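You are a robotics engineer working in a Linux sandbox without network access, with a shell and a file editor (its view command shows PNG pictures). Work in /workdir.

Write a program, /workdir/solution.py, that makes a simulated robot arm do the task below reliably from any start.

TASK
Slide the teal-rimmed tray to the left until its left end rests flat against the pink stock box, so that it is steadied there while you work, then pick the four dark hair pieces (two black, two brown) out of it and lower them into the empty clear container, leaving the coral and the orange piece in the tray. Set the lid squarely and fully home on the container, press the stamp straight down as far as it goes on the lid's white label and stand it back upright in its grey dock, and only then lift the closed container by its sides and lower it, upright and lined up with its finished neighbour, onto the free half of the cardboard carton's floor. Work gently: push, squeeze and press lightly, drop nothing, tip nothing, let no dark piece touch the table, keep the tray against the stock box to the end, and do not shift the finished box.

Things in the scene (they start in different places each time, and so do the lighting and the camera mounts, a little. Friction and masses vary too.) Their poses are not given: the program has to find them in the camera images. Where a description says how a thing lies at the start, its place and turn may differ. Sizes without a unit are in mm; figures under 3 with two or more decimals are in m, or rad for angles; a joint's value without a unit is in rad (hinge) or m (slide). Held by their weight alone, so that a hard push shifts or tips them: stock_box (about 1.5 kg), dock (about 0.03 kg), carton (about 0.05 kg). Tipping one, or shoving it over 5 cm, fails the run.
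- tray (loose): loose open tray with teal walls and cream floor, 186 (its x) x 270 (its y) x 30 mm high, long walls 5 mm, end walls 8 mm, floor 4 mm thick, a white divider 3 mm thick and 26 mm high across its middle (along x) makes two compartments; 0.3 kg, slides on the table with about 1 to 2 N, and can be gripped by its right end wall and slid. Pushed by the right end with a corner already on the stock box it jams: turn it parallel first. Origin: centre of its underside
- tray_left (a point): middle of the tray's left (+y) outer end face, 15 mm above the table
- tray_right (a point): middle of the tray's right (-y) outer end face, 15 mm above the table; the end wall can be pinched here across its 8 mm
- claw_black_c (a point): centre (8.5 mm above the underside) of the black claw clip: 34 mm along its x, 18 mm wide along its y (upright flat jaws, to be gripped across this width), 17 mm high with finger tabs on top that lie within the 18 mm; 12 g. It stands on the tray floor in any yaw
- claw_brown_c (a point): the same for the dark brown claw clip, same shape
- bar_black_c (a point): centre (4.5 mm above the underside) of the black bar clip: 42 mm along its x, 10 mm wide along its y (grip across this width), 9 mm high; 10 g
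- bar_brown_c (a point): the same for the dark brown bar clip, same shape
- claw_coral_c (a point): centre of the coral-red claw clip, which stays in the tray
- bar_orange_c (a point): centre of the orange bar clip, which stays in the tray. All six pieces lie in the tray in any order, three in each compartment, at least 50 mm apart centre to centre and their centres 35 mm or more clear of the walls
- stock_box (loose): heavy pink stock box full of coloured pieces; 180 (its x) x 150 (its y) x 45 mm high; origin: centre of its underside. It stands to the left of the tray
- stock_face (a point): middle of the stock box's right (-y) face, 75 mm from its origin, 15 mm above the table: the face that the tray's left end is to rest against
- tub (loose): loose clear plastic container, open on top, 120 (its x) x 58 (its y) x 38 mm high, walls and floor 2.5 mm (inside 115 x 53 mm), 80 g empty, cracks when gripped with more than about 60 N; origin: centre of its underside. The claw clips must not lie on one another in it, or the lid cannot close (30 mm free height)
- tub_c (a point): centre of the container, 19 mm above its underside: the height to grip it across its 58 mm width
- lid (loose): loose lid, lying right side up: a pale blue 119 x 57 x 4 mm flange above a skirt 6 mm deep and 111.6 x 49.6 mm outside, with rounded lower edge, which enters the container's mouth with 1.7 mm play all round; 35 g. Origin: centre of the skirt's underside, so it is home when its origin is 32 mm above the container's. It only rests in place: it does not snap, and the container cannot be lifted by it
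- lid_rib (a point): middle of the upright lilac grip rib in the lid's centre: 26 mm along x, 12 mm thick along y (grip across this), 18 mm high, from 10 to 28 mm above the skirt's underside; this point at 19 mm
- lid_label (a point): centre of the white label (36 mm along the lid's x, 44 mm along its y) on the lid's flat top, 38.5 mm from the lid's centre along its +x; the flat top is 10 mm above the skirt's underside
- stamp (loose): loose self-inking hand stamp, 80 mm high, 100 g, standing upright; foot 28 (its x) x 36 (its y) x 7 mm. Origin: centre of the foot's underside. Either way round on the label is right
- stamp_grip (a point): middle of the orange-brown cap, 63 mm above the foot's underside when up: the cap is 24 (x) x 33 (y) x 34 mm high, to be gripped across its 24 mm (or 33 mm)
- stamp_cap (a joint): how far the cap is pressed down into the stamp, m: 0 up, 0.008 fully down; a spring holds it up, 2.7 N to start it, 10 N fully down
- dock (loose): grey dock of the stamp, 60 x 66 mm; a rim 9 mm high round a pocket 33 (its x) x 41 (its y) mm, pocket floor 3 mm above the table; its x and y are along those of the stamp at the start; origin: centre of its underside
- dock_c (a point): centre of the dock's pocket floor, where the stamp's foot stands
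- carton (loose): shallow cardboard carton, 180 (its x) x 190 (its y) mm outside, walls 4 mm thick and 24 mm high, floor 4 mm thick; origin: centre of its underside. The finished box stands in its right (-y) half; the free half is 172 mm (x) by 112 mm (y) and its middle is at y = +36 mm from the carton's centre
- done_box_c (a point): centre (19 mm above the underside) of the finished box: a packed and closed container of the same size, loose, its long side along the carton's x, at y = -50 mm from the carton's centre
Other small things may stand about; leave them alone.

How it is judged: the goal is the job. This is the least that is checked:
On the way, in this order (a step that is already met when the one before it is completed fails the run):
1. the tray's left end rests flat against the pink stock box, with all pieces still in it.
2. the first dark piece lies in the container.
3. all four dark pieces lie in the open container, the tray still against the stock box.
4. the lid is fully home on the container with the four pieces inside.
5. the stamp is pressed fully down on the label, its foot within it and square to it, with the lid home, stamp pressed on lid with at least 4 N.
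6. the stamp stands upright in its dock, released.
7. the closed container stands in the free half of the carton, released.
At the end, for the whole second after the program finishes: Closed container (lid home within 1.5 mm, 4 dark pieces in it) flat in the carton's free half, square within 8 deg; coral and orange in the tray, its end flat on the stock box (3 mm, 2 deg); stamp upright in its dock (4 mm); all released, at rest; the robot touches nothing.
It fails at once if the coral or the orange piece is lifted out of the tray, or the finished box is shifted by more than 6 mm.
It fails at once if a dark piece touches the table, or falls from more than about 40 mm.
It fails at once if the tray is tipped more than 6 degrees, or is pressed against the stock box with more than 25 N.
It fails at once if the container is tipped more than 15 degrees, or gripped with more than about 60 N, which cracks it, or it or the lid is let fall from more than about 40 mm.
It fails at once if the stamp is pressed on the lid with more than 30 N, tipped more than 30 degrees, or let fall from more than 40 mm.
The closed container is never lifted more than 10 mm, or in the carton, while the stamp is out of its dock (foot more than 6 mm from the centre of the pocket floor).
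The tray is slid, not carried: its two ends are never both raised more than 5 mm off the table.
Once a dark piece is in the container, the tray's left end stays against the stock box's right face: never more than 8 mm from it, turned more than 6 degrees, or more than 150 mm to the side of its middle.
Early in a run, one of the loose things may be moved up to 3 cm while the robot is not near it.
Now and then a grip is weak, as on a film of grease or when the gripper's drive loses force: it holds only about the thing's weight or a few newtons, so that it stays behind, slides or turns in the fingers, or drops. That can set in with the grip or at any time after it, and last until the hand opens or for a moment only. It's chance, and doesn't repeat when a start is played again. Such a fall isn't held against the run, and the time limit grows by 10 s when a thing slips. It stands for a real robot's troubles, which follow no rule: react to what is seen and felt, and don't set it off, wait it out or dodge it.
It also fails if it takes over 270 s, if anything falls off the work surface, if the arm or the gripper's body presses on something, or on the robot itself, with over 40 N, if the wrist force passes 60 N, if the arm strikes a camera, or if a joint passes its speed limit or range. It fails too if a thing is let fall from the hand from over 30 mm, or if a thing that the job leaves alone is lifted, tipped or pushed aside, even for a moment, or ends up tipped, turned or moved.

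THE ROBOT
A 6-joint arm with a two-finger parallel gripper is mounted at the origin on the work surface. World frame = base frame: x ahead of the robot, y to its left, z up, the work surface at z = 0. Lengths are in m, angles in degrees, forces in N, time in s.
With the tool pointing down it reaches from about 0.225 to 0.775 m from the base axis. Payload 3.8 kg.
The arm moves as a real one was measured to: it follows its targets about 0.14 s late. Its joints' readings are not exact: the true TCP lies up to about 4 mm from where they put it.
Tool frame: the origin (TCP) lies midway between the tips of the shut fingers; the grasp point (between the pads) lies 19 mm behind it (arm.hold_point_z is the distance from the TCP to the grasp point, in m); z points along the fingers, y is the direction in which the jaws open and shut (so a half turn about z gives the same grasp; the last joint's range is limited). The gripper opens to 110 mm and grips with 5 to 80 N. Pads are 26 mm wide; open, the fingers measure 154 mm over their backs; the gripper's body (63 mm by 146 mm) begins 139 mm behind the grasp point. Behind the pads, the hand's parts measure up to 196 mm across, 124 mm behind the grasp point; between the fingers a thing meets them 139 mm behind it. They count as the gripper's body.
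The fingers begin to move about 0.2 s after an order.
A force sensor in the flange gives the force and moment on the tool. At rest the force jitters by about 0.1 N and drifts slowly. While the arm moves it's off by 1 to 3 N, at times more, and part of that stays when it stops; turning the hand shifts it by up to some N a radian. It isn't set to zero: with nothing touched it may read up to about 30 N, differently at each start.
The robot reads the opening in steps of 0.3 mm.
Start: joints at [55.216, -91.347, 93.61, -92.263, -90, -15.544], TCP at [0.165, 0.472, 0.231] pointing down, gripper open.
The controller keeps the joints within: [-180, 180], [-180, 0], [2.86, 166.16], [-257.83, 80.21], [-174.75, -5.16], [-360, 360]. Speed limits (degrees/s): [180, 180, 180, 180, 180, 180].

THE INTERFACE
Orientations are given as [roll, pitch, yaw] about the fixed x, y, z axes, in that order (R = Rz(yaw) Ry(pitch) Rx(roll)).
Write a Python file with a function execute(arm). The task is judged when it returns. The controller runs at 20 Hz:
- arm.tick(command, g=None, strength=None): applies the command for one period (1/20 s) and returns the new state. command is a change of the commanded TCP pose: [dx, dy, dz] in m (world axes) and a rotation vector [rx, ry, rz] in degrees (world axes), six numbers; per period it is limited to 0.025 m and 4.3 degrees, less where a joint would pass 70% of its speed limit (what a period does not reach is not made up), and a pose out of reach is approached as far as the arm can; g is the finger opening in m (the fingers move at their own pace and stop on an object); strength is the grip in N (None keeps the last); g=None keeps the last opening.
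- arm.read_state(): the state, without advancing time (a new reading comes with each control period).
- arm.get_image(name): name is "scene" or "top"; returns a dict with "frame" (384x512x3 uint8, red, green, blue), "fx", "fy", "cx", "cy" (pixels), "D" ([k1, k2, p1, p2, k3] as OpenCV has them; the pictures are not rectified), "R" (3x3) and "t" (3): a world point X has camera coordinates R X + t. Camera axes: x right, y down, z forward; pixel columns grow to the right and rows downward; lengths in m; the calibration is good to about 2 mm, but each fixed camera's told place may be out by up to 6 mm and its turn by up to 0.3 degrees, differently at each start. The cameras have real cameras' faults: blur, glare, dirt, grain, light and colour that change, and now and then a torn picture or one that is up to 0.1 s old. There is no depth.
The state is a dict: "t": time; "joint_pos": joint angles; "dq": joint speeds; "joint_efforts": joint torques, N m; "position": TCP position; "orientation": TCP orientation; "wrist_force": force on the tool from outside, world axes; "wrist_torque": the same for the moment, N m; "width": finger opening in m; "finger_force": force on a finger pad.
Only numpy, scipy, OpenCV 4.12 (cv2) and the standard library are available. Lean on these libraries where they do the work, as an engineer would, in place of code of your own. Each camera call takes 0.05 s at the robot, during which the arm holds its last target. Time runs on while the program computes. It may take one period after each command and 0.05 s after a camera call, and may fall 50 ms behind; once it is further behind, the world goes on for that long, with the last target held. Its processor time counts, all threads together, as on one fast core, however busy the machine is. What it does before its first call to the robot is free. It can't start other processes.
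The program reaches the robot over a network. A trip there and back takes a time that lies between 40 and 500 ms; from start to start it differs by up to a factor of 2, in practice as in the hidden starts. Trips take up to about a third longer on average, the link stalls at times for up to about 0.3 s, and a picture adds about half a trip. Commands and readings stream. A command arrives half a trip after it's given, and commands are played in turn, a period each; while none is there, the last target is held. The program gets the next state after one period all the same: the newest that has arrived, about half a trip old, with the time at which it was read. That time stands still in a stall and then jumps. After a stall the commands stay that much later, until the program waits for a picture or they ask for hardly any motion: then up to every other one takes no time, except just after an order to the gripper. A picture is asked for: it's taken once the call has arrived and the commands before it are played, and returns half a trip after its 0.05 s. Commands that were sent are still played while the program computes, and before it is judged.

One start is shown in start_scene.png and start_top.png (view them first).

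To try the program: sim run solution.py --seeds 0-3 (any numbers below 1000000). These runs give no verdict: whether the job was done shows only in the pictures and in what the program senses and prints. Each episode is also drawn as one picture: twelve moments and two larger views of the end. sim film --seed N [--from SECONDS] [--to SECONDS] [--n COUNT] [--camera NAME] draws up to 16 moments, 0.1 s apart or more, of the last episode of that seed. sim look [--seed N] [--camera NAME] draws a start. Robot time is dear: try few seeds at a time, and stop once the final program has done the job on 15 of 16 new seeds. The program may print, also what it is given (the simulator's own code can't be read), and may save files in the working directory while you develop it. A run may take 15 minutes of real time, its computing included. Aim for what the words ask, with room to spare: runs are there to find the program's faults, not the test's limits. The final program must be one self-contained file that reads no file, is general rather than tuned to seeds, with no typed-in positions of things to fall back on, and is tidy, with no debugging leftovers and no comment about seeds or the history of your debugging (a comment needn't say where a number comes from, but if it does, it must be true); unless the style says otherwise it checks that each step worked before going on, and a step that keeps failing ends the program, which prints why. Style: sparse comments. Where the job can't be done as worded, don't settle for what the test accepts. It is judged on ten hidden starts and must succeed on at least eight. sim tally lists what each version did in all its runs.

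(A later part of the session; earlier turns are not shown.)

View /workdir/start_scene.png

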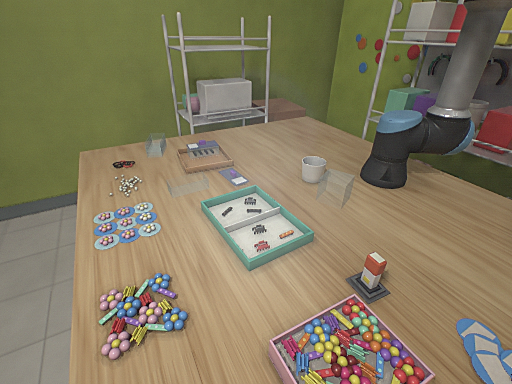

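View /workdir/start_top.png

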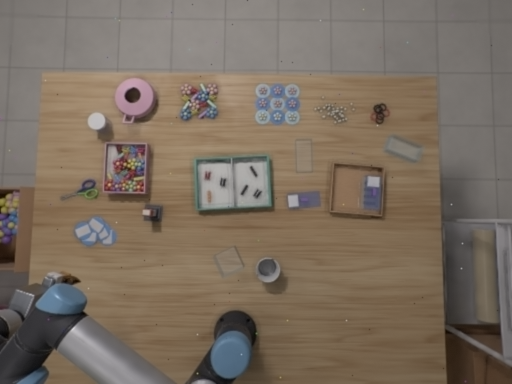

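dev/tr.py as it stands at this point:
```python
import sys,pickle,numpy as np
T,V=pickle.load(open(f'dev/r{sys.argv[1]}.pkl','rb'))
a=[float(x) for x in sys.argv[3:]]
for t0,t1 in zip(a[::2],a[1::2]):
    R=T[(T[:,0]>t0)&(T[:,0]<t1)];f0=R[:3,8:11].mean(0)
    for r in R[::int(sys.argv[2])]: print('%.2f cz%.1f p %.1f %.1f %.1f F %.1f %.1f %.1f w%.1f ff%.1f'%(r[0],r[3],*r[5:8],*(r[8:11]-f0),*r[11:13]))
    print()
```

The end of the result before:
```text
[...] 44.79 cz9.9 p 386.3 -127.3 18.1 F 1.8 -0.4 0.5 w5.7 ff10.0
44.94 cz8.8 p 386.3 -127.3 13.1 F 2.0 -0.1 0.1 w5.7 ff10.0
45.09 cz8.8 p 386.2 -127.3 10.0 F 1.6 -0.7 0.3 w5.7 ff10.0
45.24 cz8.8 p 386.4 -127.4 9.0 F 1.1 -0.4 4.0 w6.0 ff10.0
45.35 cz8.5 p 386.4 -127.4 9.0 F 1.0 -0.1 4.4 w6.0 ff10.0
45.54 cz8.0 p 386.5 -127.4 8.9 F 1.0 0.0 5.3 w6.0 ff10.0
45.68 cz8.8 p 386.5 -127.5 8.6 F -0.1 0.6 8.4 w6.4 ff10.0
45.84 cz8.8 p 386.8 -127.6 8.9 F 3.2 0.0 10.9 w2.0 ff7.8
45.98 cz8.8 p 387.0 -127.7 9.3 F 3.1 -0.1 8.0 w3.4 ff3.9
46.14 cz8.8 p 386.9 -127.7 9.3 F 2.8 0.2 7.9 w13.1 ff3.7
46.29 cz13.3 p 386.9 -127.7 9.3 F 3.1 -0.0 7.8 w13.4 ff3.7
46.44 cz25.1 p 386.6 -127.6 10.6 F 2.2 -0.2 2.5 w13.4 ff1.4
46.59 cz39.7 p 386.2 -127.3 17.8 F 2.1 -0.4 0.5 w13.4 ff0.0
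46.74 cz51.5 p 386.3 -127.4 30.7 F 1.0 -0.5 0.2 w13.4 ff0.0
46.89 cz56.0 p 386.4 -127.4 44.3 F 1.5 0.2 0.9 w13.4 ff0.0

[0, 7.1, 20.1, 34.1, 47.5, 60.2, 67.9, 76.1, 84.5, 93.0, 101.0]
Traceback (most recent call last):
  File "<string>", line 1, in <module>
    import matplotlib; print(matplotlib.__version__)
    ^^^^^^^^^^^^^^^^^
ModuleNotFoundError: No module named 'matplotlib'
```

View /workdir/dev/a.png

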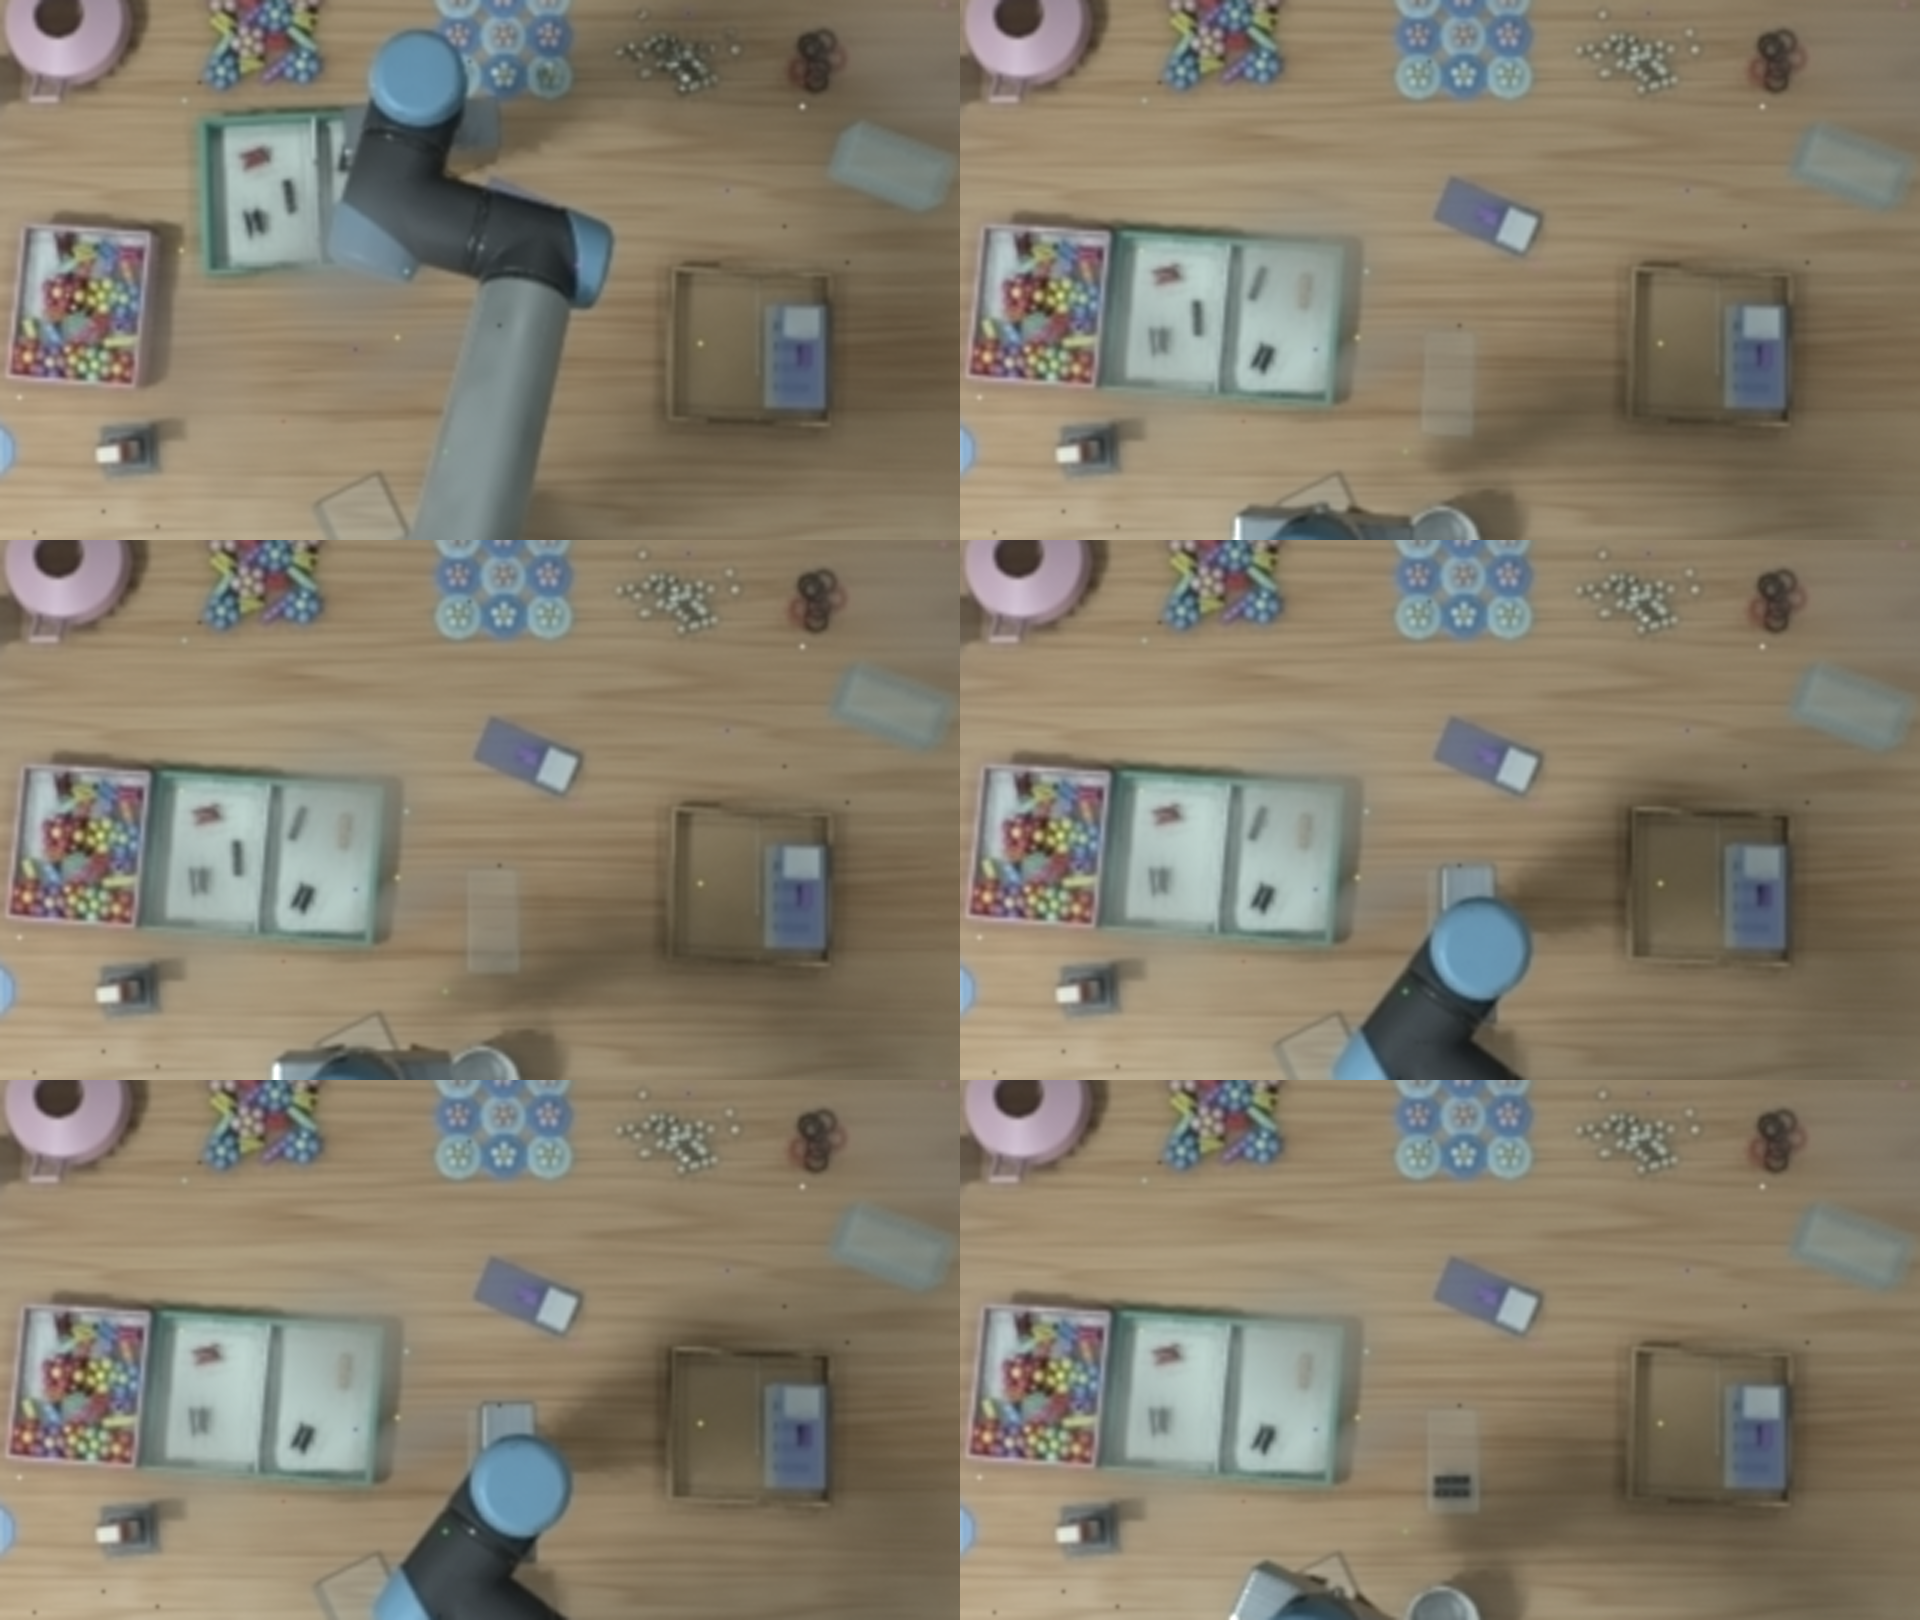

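```bash
cd /workdir; python3 dev/tr.py 58010 2 39.3 43 51 59.5
```

```text
39.34 cz5.4 p 485.9 171.3 6.1 F -0.0 0.0 0.1 w22.1 ff0.0
39.44 cz5.1 p 485.9 171.3 5.8 F 0.0 -0.1 -0.0 w22.1 ff0.0
39.54 cz4.8 p 485.9 171.3 5.5 F -0.3 -0.3 0.1 w22.1 ff0.0
39.64 cz4.5 p 485.9 171.3 5.2 F 0.1 0.5 0.1 w22.1 ff0.0
39.74 cz4.2 p 485.9 171.3 4.9 F -0.0 0.1 0.4 w22.1 ff0.1
39.84 cz3.9 p 486.0 171.3 4.6 F -0.4 0.3 1.5 w22.1 ff0.7
39.94 cz5.7 p 486.0 171.3 4.4 F -0.5 0.2 2.4 w22.1 ff1.2
40.04 cz6.7 p 486.0 171.3 4.4 F -0.7 0.1 2.5 w22.1 ff1.3
40.14 cz6.7 p 485.9 171.3 5.4 F -0.2 -0.3 -0.1 w22.1 ff0.0
40.24 cz6.7 p 486.0 171.3 6.4 F -0.2 -0.2 -0.1 w22.1 ff0.0
40.34 cz6.7 p 486.0 171.3 6.7 F -0.3 -0.5 -0.3 w22.1 ff0.0
40.44 cz6.7 p 485.9 171.3 6.7 F -0.2 -0.5 -0.4 w22.1 ff0.0
40.53 cz6.7 p 485.9 171.3 6.7 F -0.1 -0.2 -0.4 w22.1 ff0.0
40.64 cz6.7 p 485.9 171.3 6.7 F -0.1 0.0 -0.5 w8.7 ff5.0
40.74 cz6.7 p 485.9 171.3 6.7 F -0.1 -0.2 -0.2 w8.7 ff5.0
40.83 cz6.7 p 485.9 171.3 6.7 F -0.1 0.1 -0.6 w8.7 ff5.0
40.93 cz6.7 p 485.9 171.3 6.7 F -0.2 -0.0 -0.1 w7.7 ff10.0
41.03 cz8.2 p 485.9 171.3 6.7 F -0.4 -0.0 -0.2 w7.7 ff10.0
41.13 cz19.1 p 485.9 171.3 6.7 F -0.0 0.1 -0.4 w7.7 ff10.0
41.24 cz35.6 p 485.7 171.2 8.6 F 0.1 -0.1 -1.6 w7.7 ff10.0
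41.33 cz50.2 p 485.6 171.2 16.2 F -0.1 0.3 -1.9 w7.7 ff10.0
41.44 cz56.0 p 485.9 171.2 31.5 F -0.1 -0.2 -1.4 w7.7 ff10.0
41.54 cz56.0 p 486.2 171.3 45.5 F -0.1 -0.5 1.0 w7.7 ff10.0
41.64 cz56.0 p 486.3 171.1 53.4 F -0.3 -0.1 0.2 w7.7 ff10.0
41.73 cz56.0 p 485.3 169.0 55.4 F -0.0 0.5 -0.4 w7.7 ff10.0
41.83 cz56.0 p 483.1 162.6 55.9 F -0.3 -0.1 -0.6 w7.7 ff10.0
41.94 cz56.0 p 479.0 150.2 56.0 F 0.5 -0.7 -0.3 w9.7 ff1.2
42.04 cz56.0 p 473.6 133.9 56.0 F 1.2 -1.2 -0.6 w5.7 ff10.2
42.13 cz56.0 p 467.6 115.4 56.1 F 1.0 -2.4 -0.7 w5.7 ff10.0
42.24 cz56.0 p 459.2 89.9 56.1 F 3.0 -2.2 0.1 w5.7 ff10.0
42.34 cz56.0 p 450.6 63.8 56.1 F 2.7 -3.6 -0.2 w5.7 ff10.0
42.43 cz56.0 p 442.2 38.5 56.1 F 2.4 -4.4 -0.2 w5.7 ff10.0
42.54 cz56.0 p 432.1 8.1 56.1 F 2.2 -5.4 -0.3 w5.7 ff10.0
42.64 cz56.0 p 422.9 -19.5 56.1 F 4.8 -6.1 -0.6 w5.7 ff10.0
42.74 cz56.0 p 414.2 -45.6 56.1 F 5.6 -6.5 -0.4 w5.7 ff10.0
42.84 cz56.0 p 406.2 -69.2 56.1 F 6.9 -6.0 -0.2 w5.7 ff10.0
42.94 cz56.0 p 399.3 -89.5 56.1 F 5.9 -5.6 -1.3 w5.7 ff10.0

51.03 cz7.4 p 526.3 99.9 7.4 F -0.1 0.1 0.2 w22.1 ff0.0
51.13 cz7.4 p 526.3 99.9 7.4 F -0.1 -0.1 -0.2 w20.4 ff0.0
51.23 cz7.4 p 526.3 99.8 7.4 F 0.2 -0.1 -0.1 w8.7 ff5.0
51.33 cz7.4 p 526.3 99.8 7.4 F 0.3 -0.1 0.0 w8.7 ff5.0
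51.43 cz7.4 p 526.3 99.8 7.4 F -0.0 -0.2 -0.1 w8.7 ff5.0
51.53 cz7.4 p 526.3 99.8 7.4 F -0.1 -0.1 -0.3 w7.7 ff10.0
51.63 cz8.9 p 526.3 99.9 7.4 F 0.1 0.3 -0.3 w7.7 ff10.0
51.73 cz19.6 p 526.3 99.8 7.4 F 0.2 0.0 -0.1 w7.7 ff10.0
51.83 cz35.9 p 526.2 99.8 7.5 F -0.3 -0.2 -0.5 w7.7 ff10.0
51.93 cz50.3 p 526.0 99.9 10.1 F -0.6 -0.2 -2.6 w7.7 ff10.0
52.03 cz56.0 p 526.0 99.8 19.8 F -0.1 0.2 -1.8 w7.7 ff10.0
52.13 cz56.0 p 526.3 99.8 34.3 F -0.2 -0.1 0.0 w7.7 ff10.0
52.23 cz56.0 p 526.6 99.8 46.6 F -0.1 0.9 -0.1 w7.7 ff10.0
52.33 cz56.0 p 526.4 99.4 54.0 F 0.1 0.7 0.1 w7.7 ff10.0
52.43 cz56.0 p 524.3 96.0 55.5 F 0.0 0.7 -0.1 w7.7 ff10.0
52.53 cz56.0 p 519.9 87.4 55.9 F 0.2 -0.0 -0.3 w7.7 ff10.0
52.63 cz56.0 p 512.7 73.5 56.0 F 0.7 -0.2 -0.3 w7.7 ff10.0
52.73 cz56.0 p 503.2 54.9 56.1 F 0.5 -0.5 -0.5 w7.7 ff10.0
52.83 cz56.0 p 491.8 32.6 56.1 F 0.1 -2.1 -0.6 w7.7 ff10.0
52.93 cz56.0 p 479.1 7.8 56.1 F -1.5 -3.3 -0.0 w7.7 ff10.0
53.03 cz56.0 p 465.7 -18.2 56.1 F -2.1 -4.0 -0.4 w7.7 ff10.0
53.13 cz56.0 p 452.4 -43.9 56.1 F -2.6 -3.9 0.0 w7.7 ff10.0
53.23 cz56.0 p 440.8 -66.0 56.1 F -2.9 -5.7 -0.6 w7.7 ff10.0
53.33 cz56.0 p 428.7 -89.0 56.1 F -5.4 -5.0 -0.4 w7.7 ff10.0
53.42 cz56.0 p 420.4 -104.8 56.0 F -5.6 -5.1 -0.0 w7.7 ff10.0
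53.53 cz56.0 p 413.4 -118.3 56.1 F -5.6 -7.1 -1.1 w7.7 ff10.0
53.63 cz56.0 p 409.8 -124.8 56.0 F -6.2 -5.8 -0.1 w7.7 ff10.0
53.73 cz56.0 p 408.6 -126.9 56.0 F -6.2 -5.9 -0.7 w7.7 ff10.0
53.83 cz55.9 p 408.4 -127.4 56.0 F -6.6 -5.6 -0.6 w7.7 ff10.0
53.93 cz54.8 p 408.3 -127.5 56.0 F -6.3 -5.7 -0.4 w7.7 ff10.0
54.03 cz52.7 p 408.3 -127.5 55.9 F -6.2 -5.4 -0.2 w7.7 ff10.0
54.13 cz49.8 p 408.3 -127.5 55.3 F -6.1 -5.8 0.0 w7.7 ff10.0
54.23 cz46.0 p 408.3 -127.5 53.9 F -6.0 -5.8 0.5 w7.7 ff10.0
54.33 cz41.7 p 408.3 -127.5 51.7 F -6.3 -5.2 -0.2 w7.7 ff10.0
54.43 cz37.0 p 408.3 -127.5 48.2 F -5.7 -4.8 0.4 w7.7 ff10.0
54.53 cz32.1 p 408.3 -127.5 44.2 F -6.2 -5.0 -0.2 w7.7 ff10.0
54.63 cz27.2 p 408.3 -127.5 39.8 F -6.2 -5.8 0.1 w7.7 ff10.0
54.73 cz22.7 p 408.3 -127.5 35.0 F -6.7 -5.1 -0.1 w7.7 ff10.0
54.83 cz18.6 p 408.3 -127.5 30.5 F -6.1 -5.8 0.0 w7.7 ff10.0
54.92 cz15.2 p 408.3 -127.5 25.8 F -6.4 -5.2 -0.6 w7.7 ff10.0
55.02 cz12.7 p 408.3 -127.5 21.4 F -6.6 -5.8 -0.2 w7.7 ff10.0
55.12 cz11.1 p 408.3 -127.5 17.6 F -6.2 -5.8 -0.2 w7.7 ff10.0
55.23 cz10.6 p 408.3 -127.5 14.6 F -6.2 -5.4 -0.6 w7.7 ff10.0
55.33 cz10.6 p 408.2 -127.5 12.2 F -6.1 -5.6 0.1 w7.7 ff10.0
55.43 cz10.6 p 408.2 -127.5 11.0 F -6.1 -5.5 -0.5 w7.7 ff10.0
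55.52 cz10.6 p 408.3 -127.5 10.7 F -6.2 -5.3 -0.1 w7.7 ff10.0
55.63 cz10.6 p 408.3 -127.5 10.6 F -6.1 -5.5 -0.0 w7.7 ff10.0
55.73 cz10.6 p 408.2 -127.5 10.6 F -5.9 -5.6 -0.4 w7.7 ff10.0
55.83 cz10.6 p 407.7 -127.5 10.6 F -6.0 -5.0 -0.7 w7.7 ff10.0
55.93 cz10.6 p 406.5 -127.5 10.6 F -6.1 -5.6 -0.6 w7.7 ff10.0
56.03 cz10.6 p 404.6 -127.5 10.6 F -5.5 -5.6 0.1 w7.7 ff10.0
56.13 cz10.6 p 402.1 -127.5 10.6 F -6.0 -5.9 -0.9 w7.7 ff10.0
56.23 cz10.6 p 399.5 -127.4 10.6 F -6.1 -6.1 -0.5 w7.7 ff10.0
56.33 cz10.6 p 396.4 -127.4 10.6 F -5.9 -5.7 -0.8 w7.7 ff10.0
56.43 cz10.6 p 393.7 -127.4 10.6 F -5.7 -5.9 -0.4 w7.7 ff10.0
56.52 cz10.6 p 391.5 -127.4 10.6 F -5.5 -6.0 -0.3 w7.7 ff10.0
56.63 cz10.6 p 389.6 -127.4 10.6 F -6.0 -5.4 -0.4 w7.7 ff10.0
56.73 cz10.6 p 388.7 -127.4 10.6 F -5.9 -5.6 -0.1 w7.7 ff10.0
56.83 cz10.6 p 388.4 -127.4 10.6 F -6.2 -5.5 0.0 w7.7 ff10.0
56.93 cz10.4 p 388.3 -127.4 10.6 F -6.1 -5.5 -0.7 w7.7 ff10.0
57.02 cz10.1 p 388.3 -127.4 10.6 F -6.0 -5.2 -0.2 w7.7 ff10.0
57.13 cz9.8 p 388.3 -127.4 10.5 F -6.2 -5.4 -0.0 w7.7 ff10.0
57.23 cz9.5 p 388.3 -127.4 10.3 F -5.5 -5.5 -0.1 w7.7 ff10.0
57.33 cz9.2 p 388.3 -127.4 10.0 F -6.0 -5.7 0.0 w7.7 ff10.1
57.43 cz8.9 p 388.3 -127.4 9.7 F -5.9 -5.0 -0.0 w7.7 ff10.1
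57.53 cz8.6 p 388.3 -127.4 9.4 F -6.0 -5.4 0.2 w7.7 ff10.1
57.62 cz8.3 p 388.3 -127.4 9.1 F -6.0 -5.9 -0.2 w7.7 ff10.1
57.73 cz8.0 p 388.3 -127.4 8.8 F -5.9 -5.6 0.3 w7.7 ff10.1
57.83 cz7.7 p 388.3 -127.4 8.5 F -5.9 -5.6 0.2 w7.7 ff10.1
57.93 cz7.4 p 388.3 -127.4 8.2 F -5.7 -5.6 -0.2 w7.7 ff10.1
58.03 cz7.1 p 388.3 -127.4 7.9 F -5.7 -5.1 -0.2 w7.7 ff10.1
58.13 cz7.1 p 388.3 -127.4 7.6 F -6.0 -5.4 -0.1 w7.7 ff10.1
58.23 cz7.1 p 388.3 -127.4 7.3 F -5.7 -5.7 -0.2 w7.7 ff10.1
58.33 cz7.1 p 388.3 -127.4 7.2 F -6.3 -5.4 0.1 w7.7 ff10.1
58.42 cz7.1 p 388.3 -127.4 7.1 F -6.2 -5.4 -0.1 w6.7 ff21.0
58.53 cz7.1 p 388.3 -127.4 7.1 F -6.4 -5.4 -0.2 w6.4 ff20.0
58.63 cz7.1 p 388.3 -127.4 7.1 F -6.3 -5.7 -0.2 w8.0 ff5.8
58.73 cz7.1 p 388.3 -127.4 7.1 F -6.1 -5.6 0.1 w12.7 ff0.0
58.83 cz9.0 p 388.3 -127.4 7.1 F -5.9 -5.4 -0.1 w13.4 ff0.0
58.92 cz14.3 p 388.3 -127.4 7.1 F -6.0 -5.3 -0.1 w13.4 ff0.0
59.03 cz22.2 p 388.2 -127.3 8.0 F -5.9 -5.6 -0.7 w13.4 ff0.0
59.13 cz31.6 p 388.2 -127.3 11.5 F -5.9 -5.8 -0.5 w13.4 ff0.0
59.23 cz40.9 p 388.2 -127.3 17.8 F -6.2 -5.3 -0.9 w13.4 ff0.0
59.33 cz48.8 p 388.3 -127.4 25.4 F -5.7 -5.5 -1.1 w13.4 ff0.0
59.43 cz54.1 p 388.4 -127.4 35.3 F -6.2 -6.1 -0.8 w13.4 ff0.0
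```

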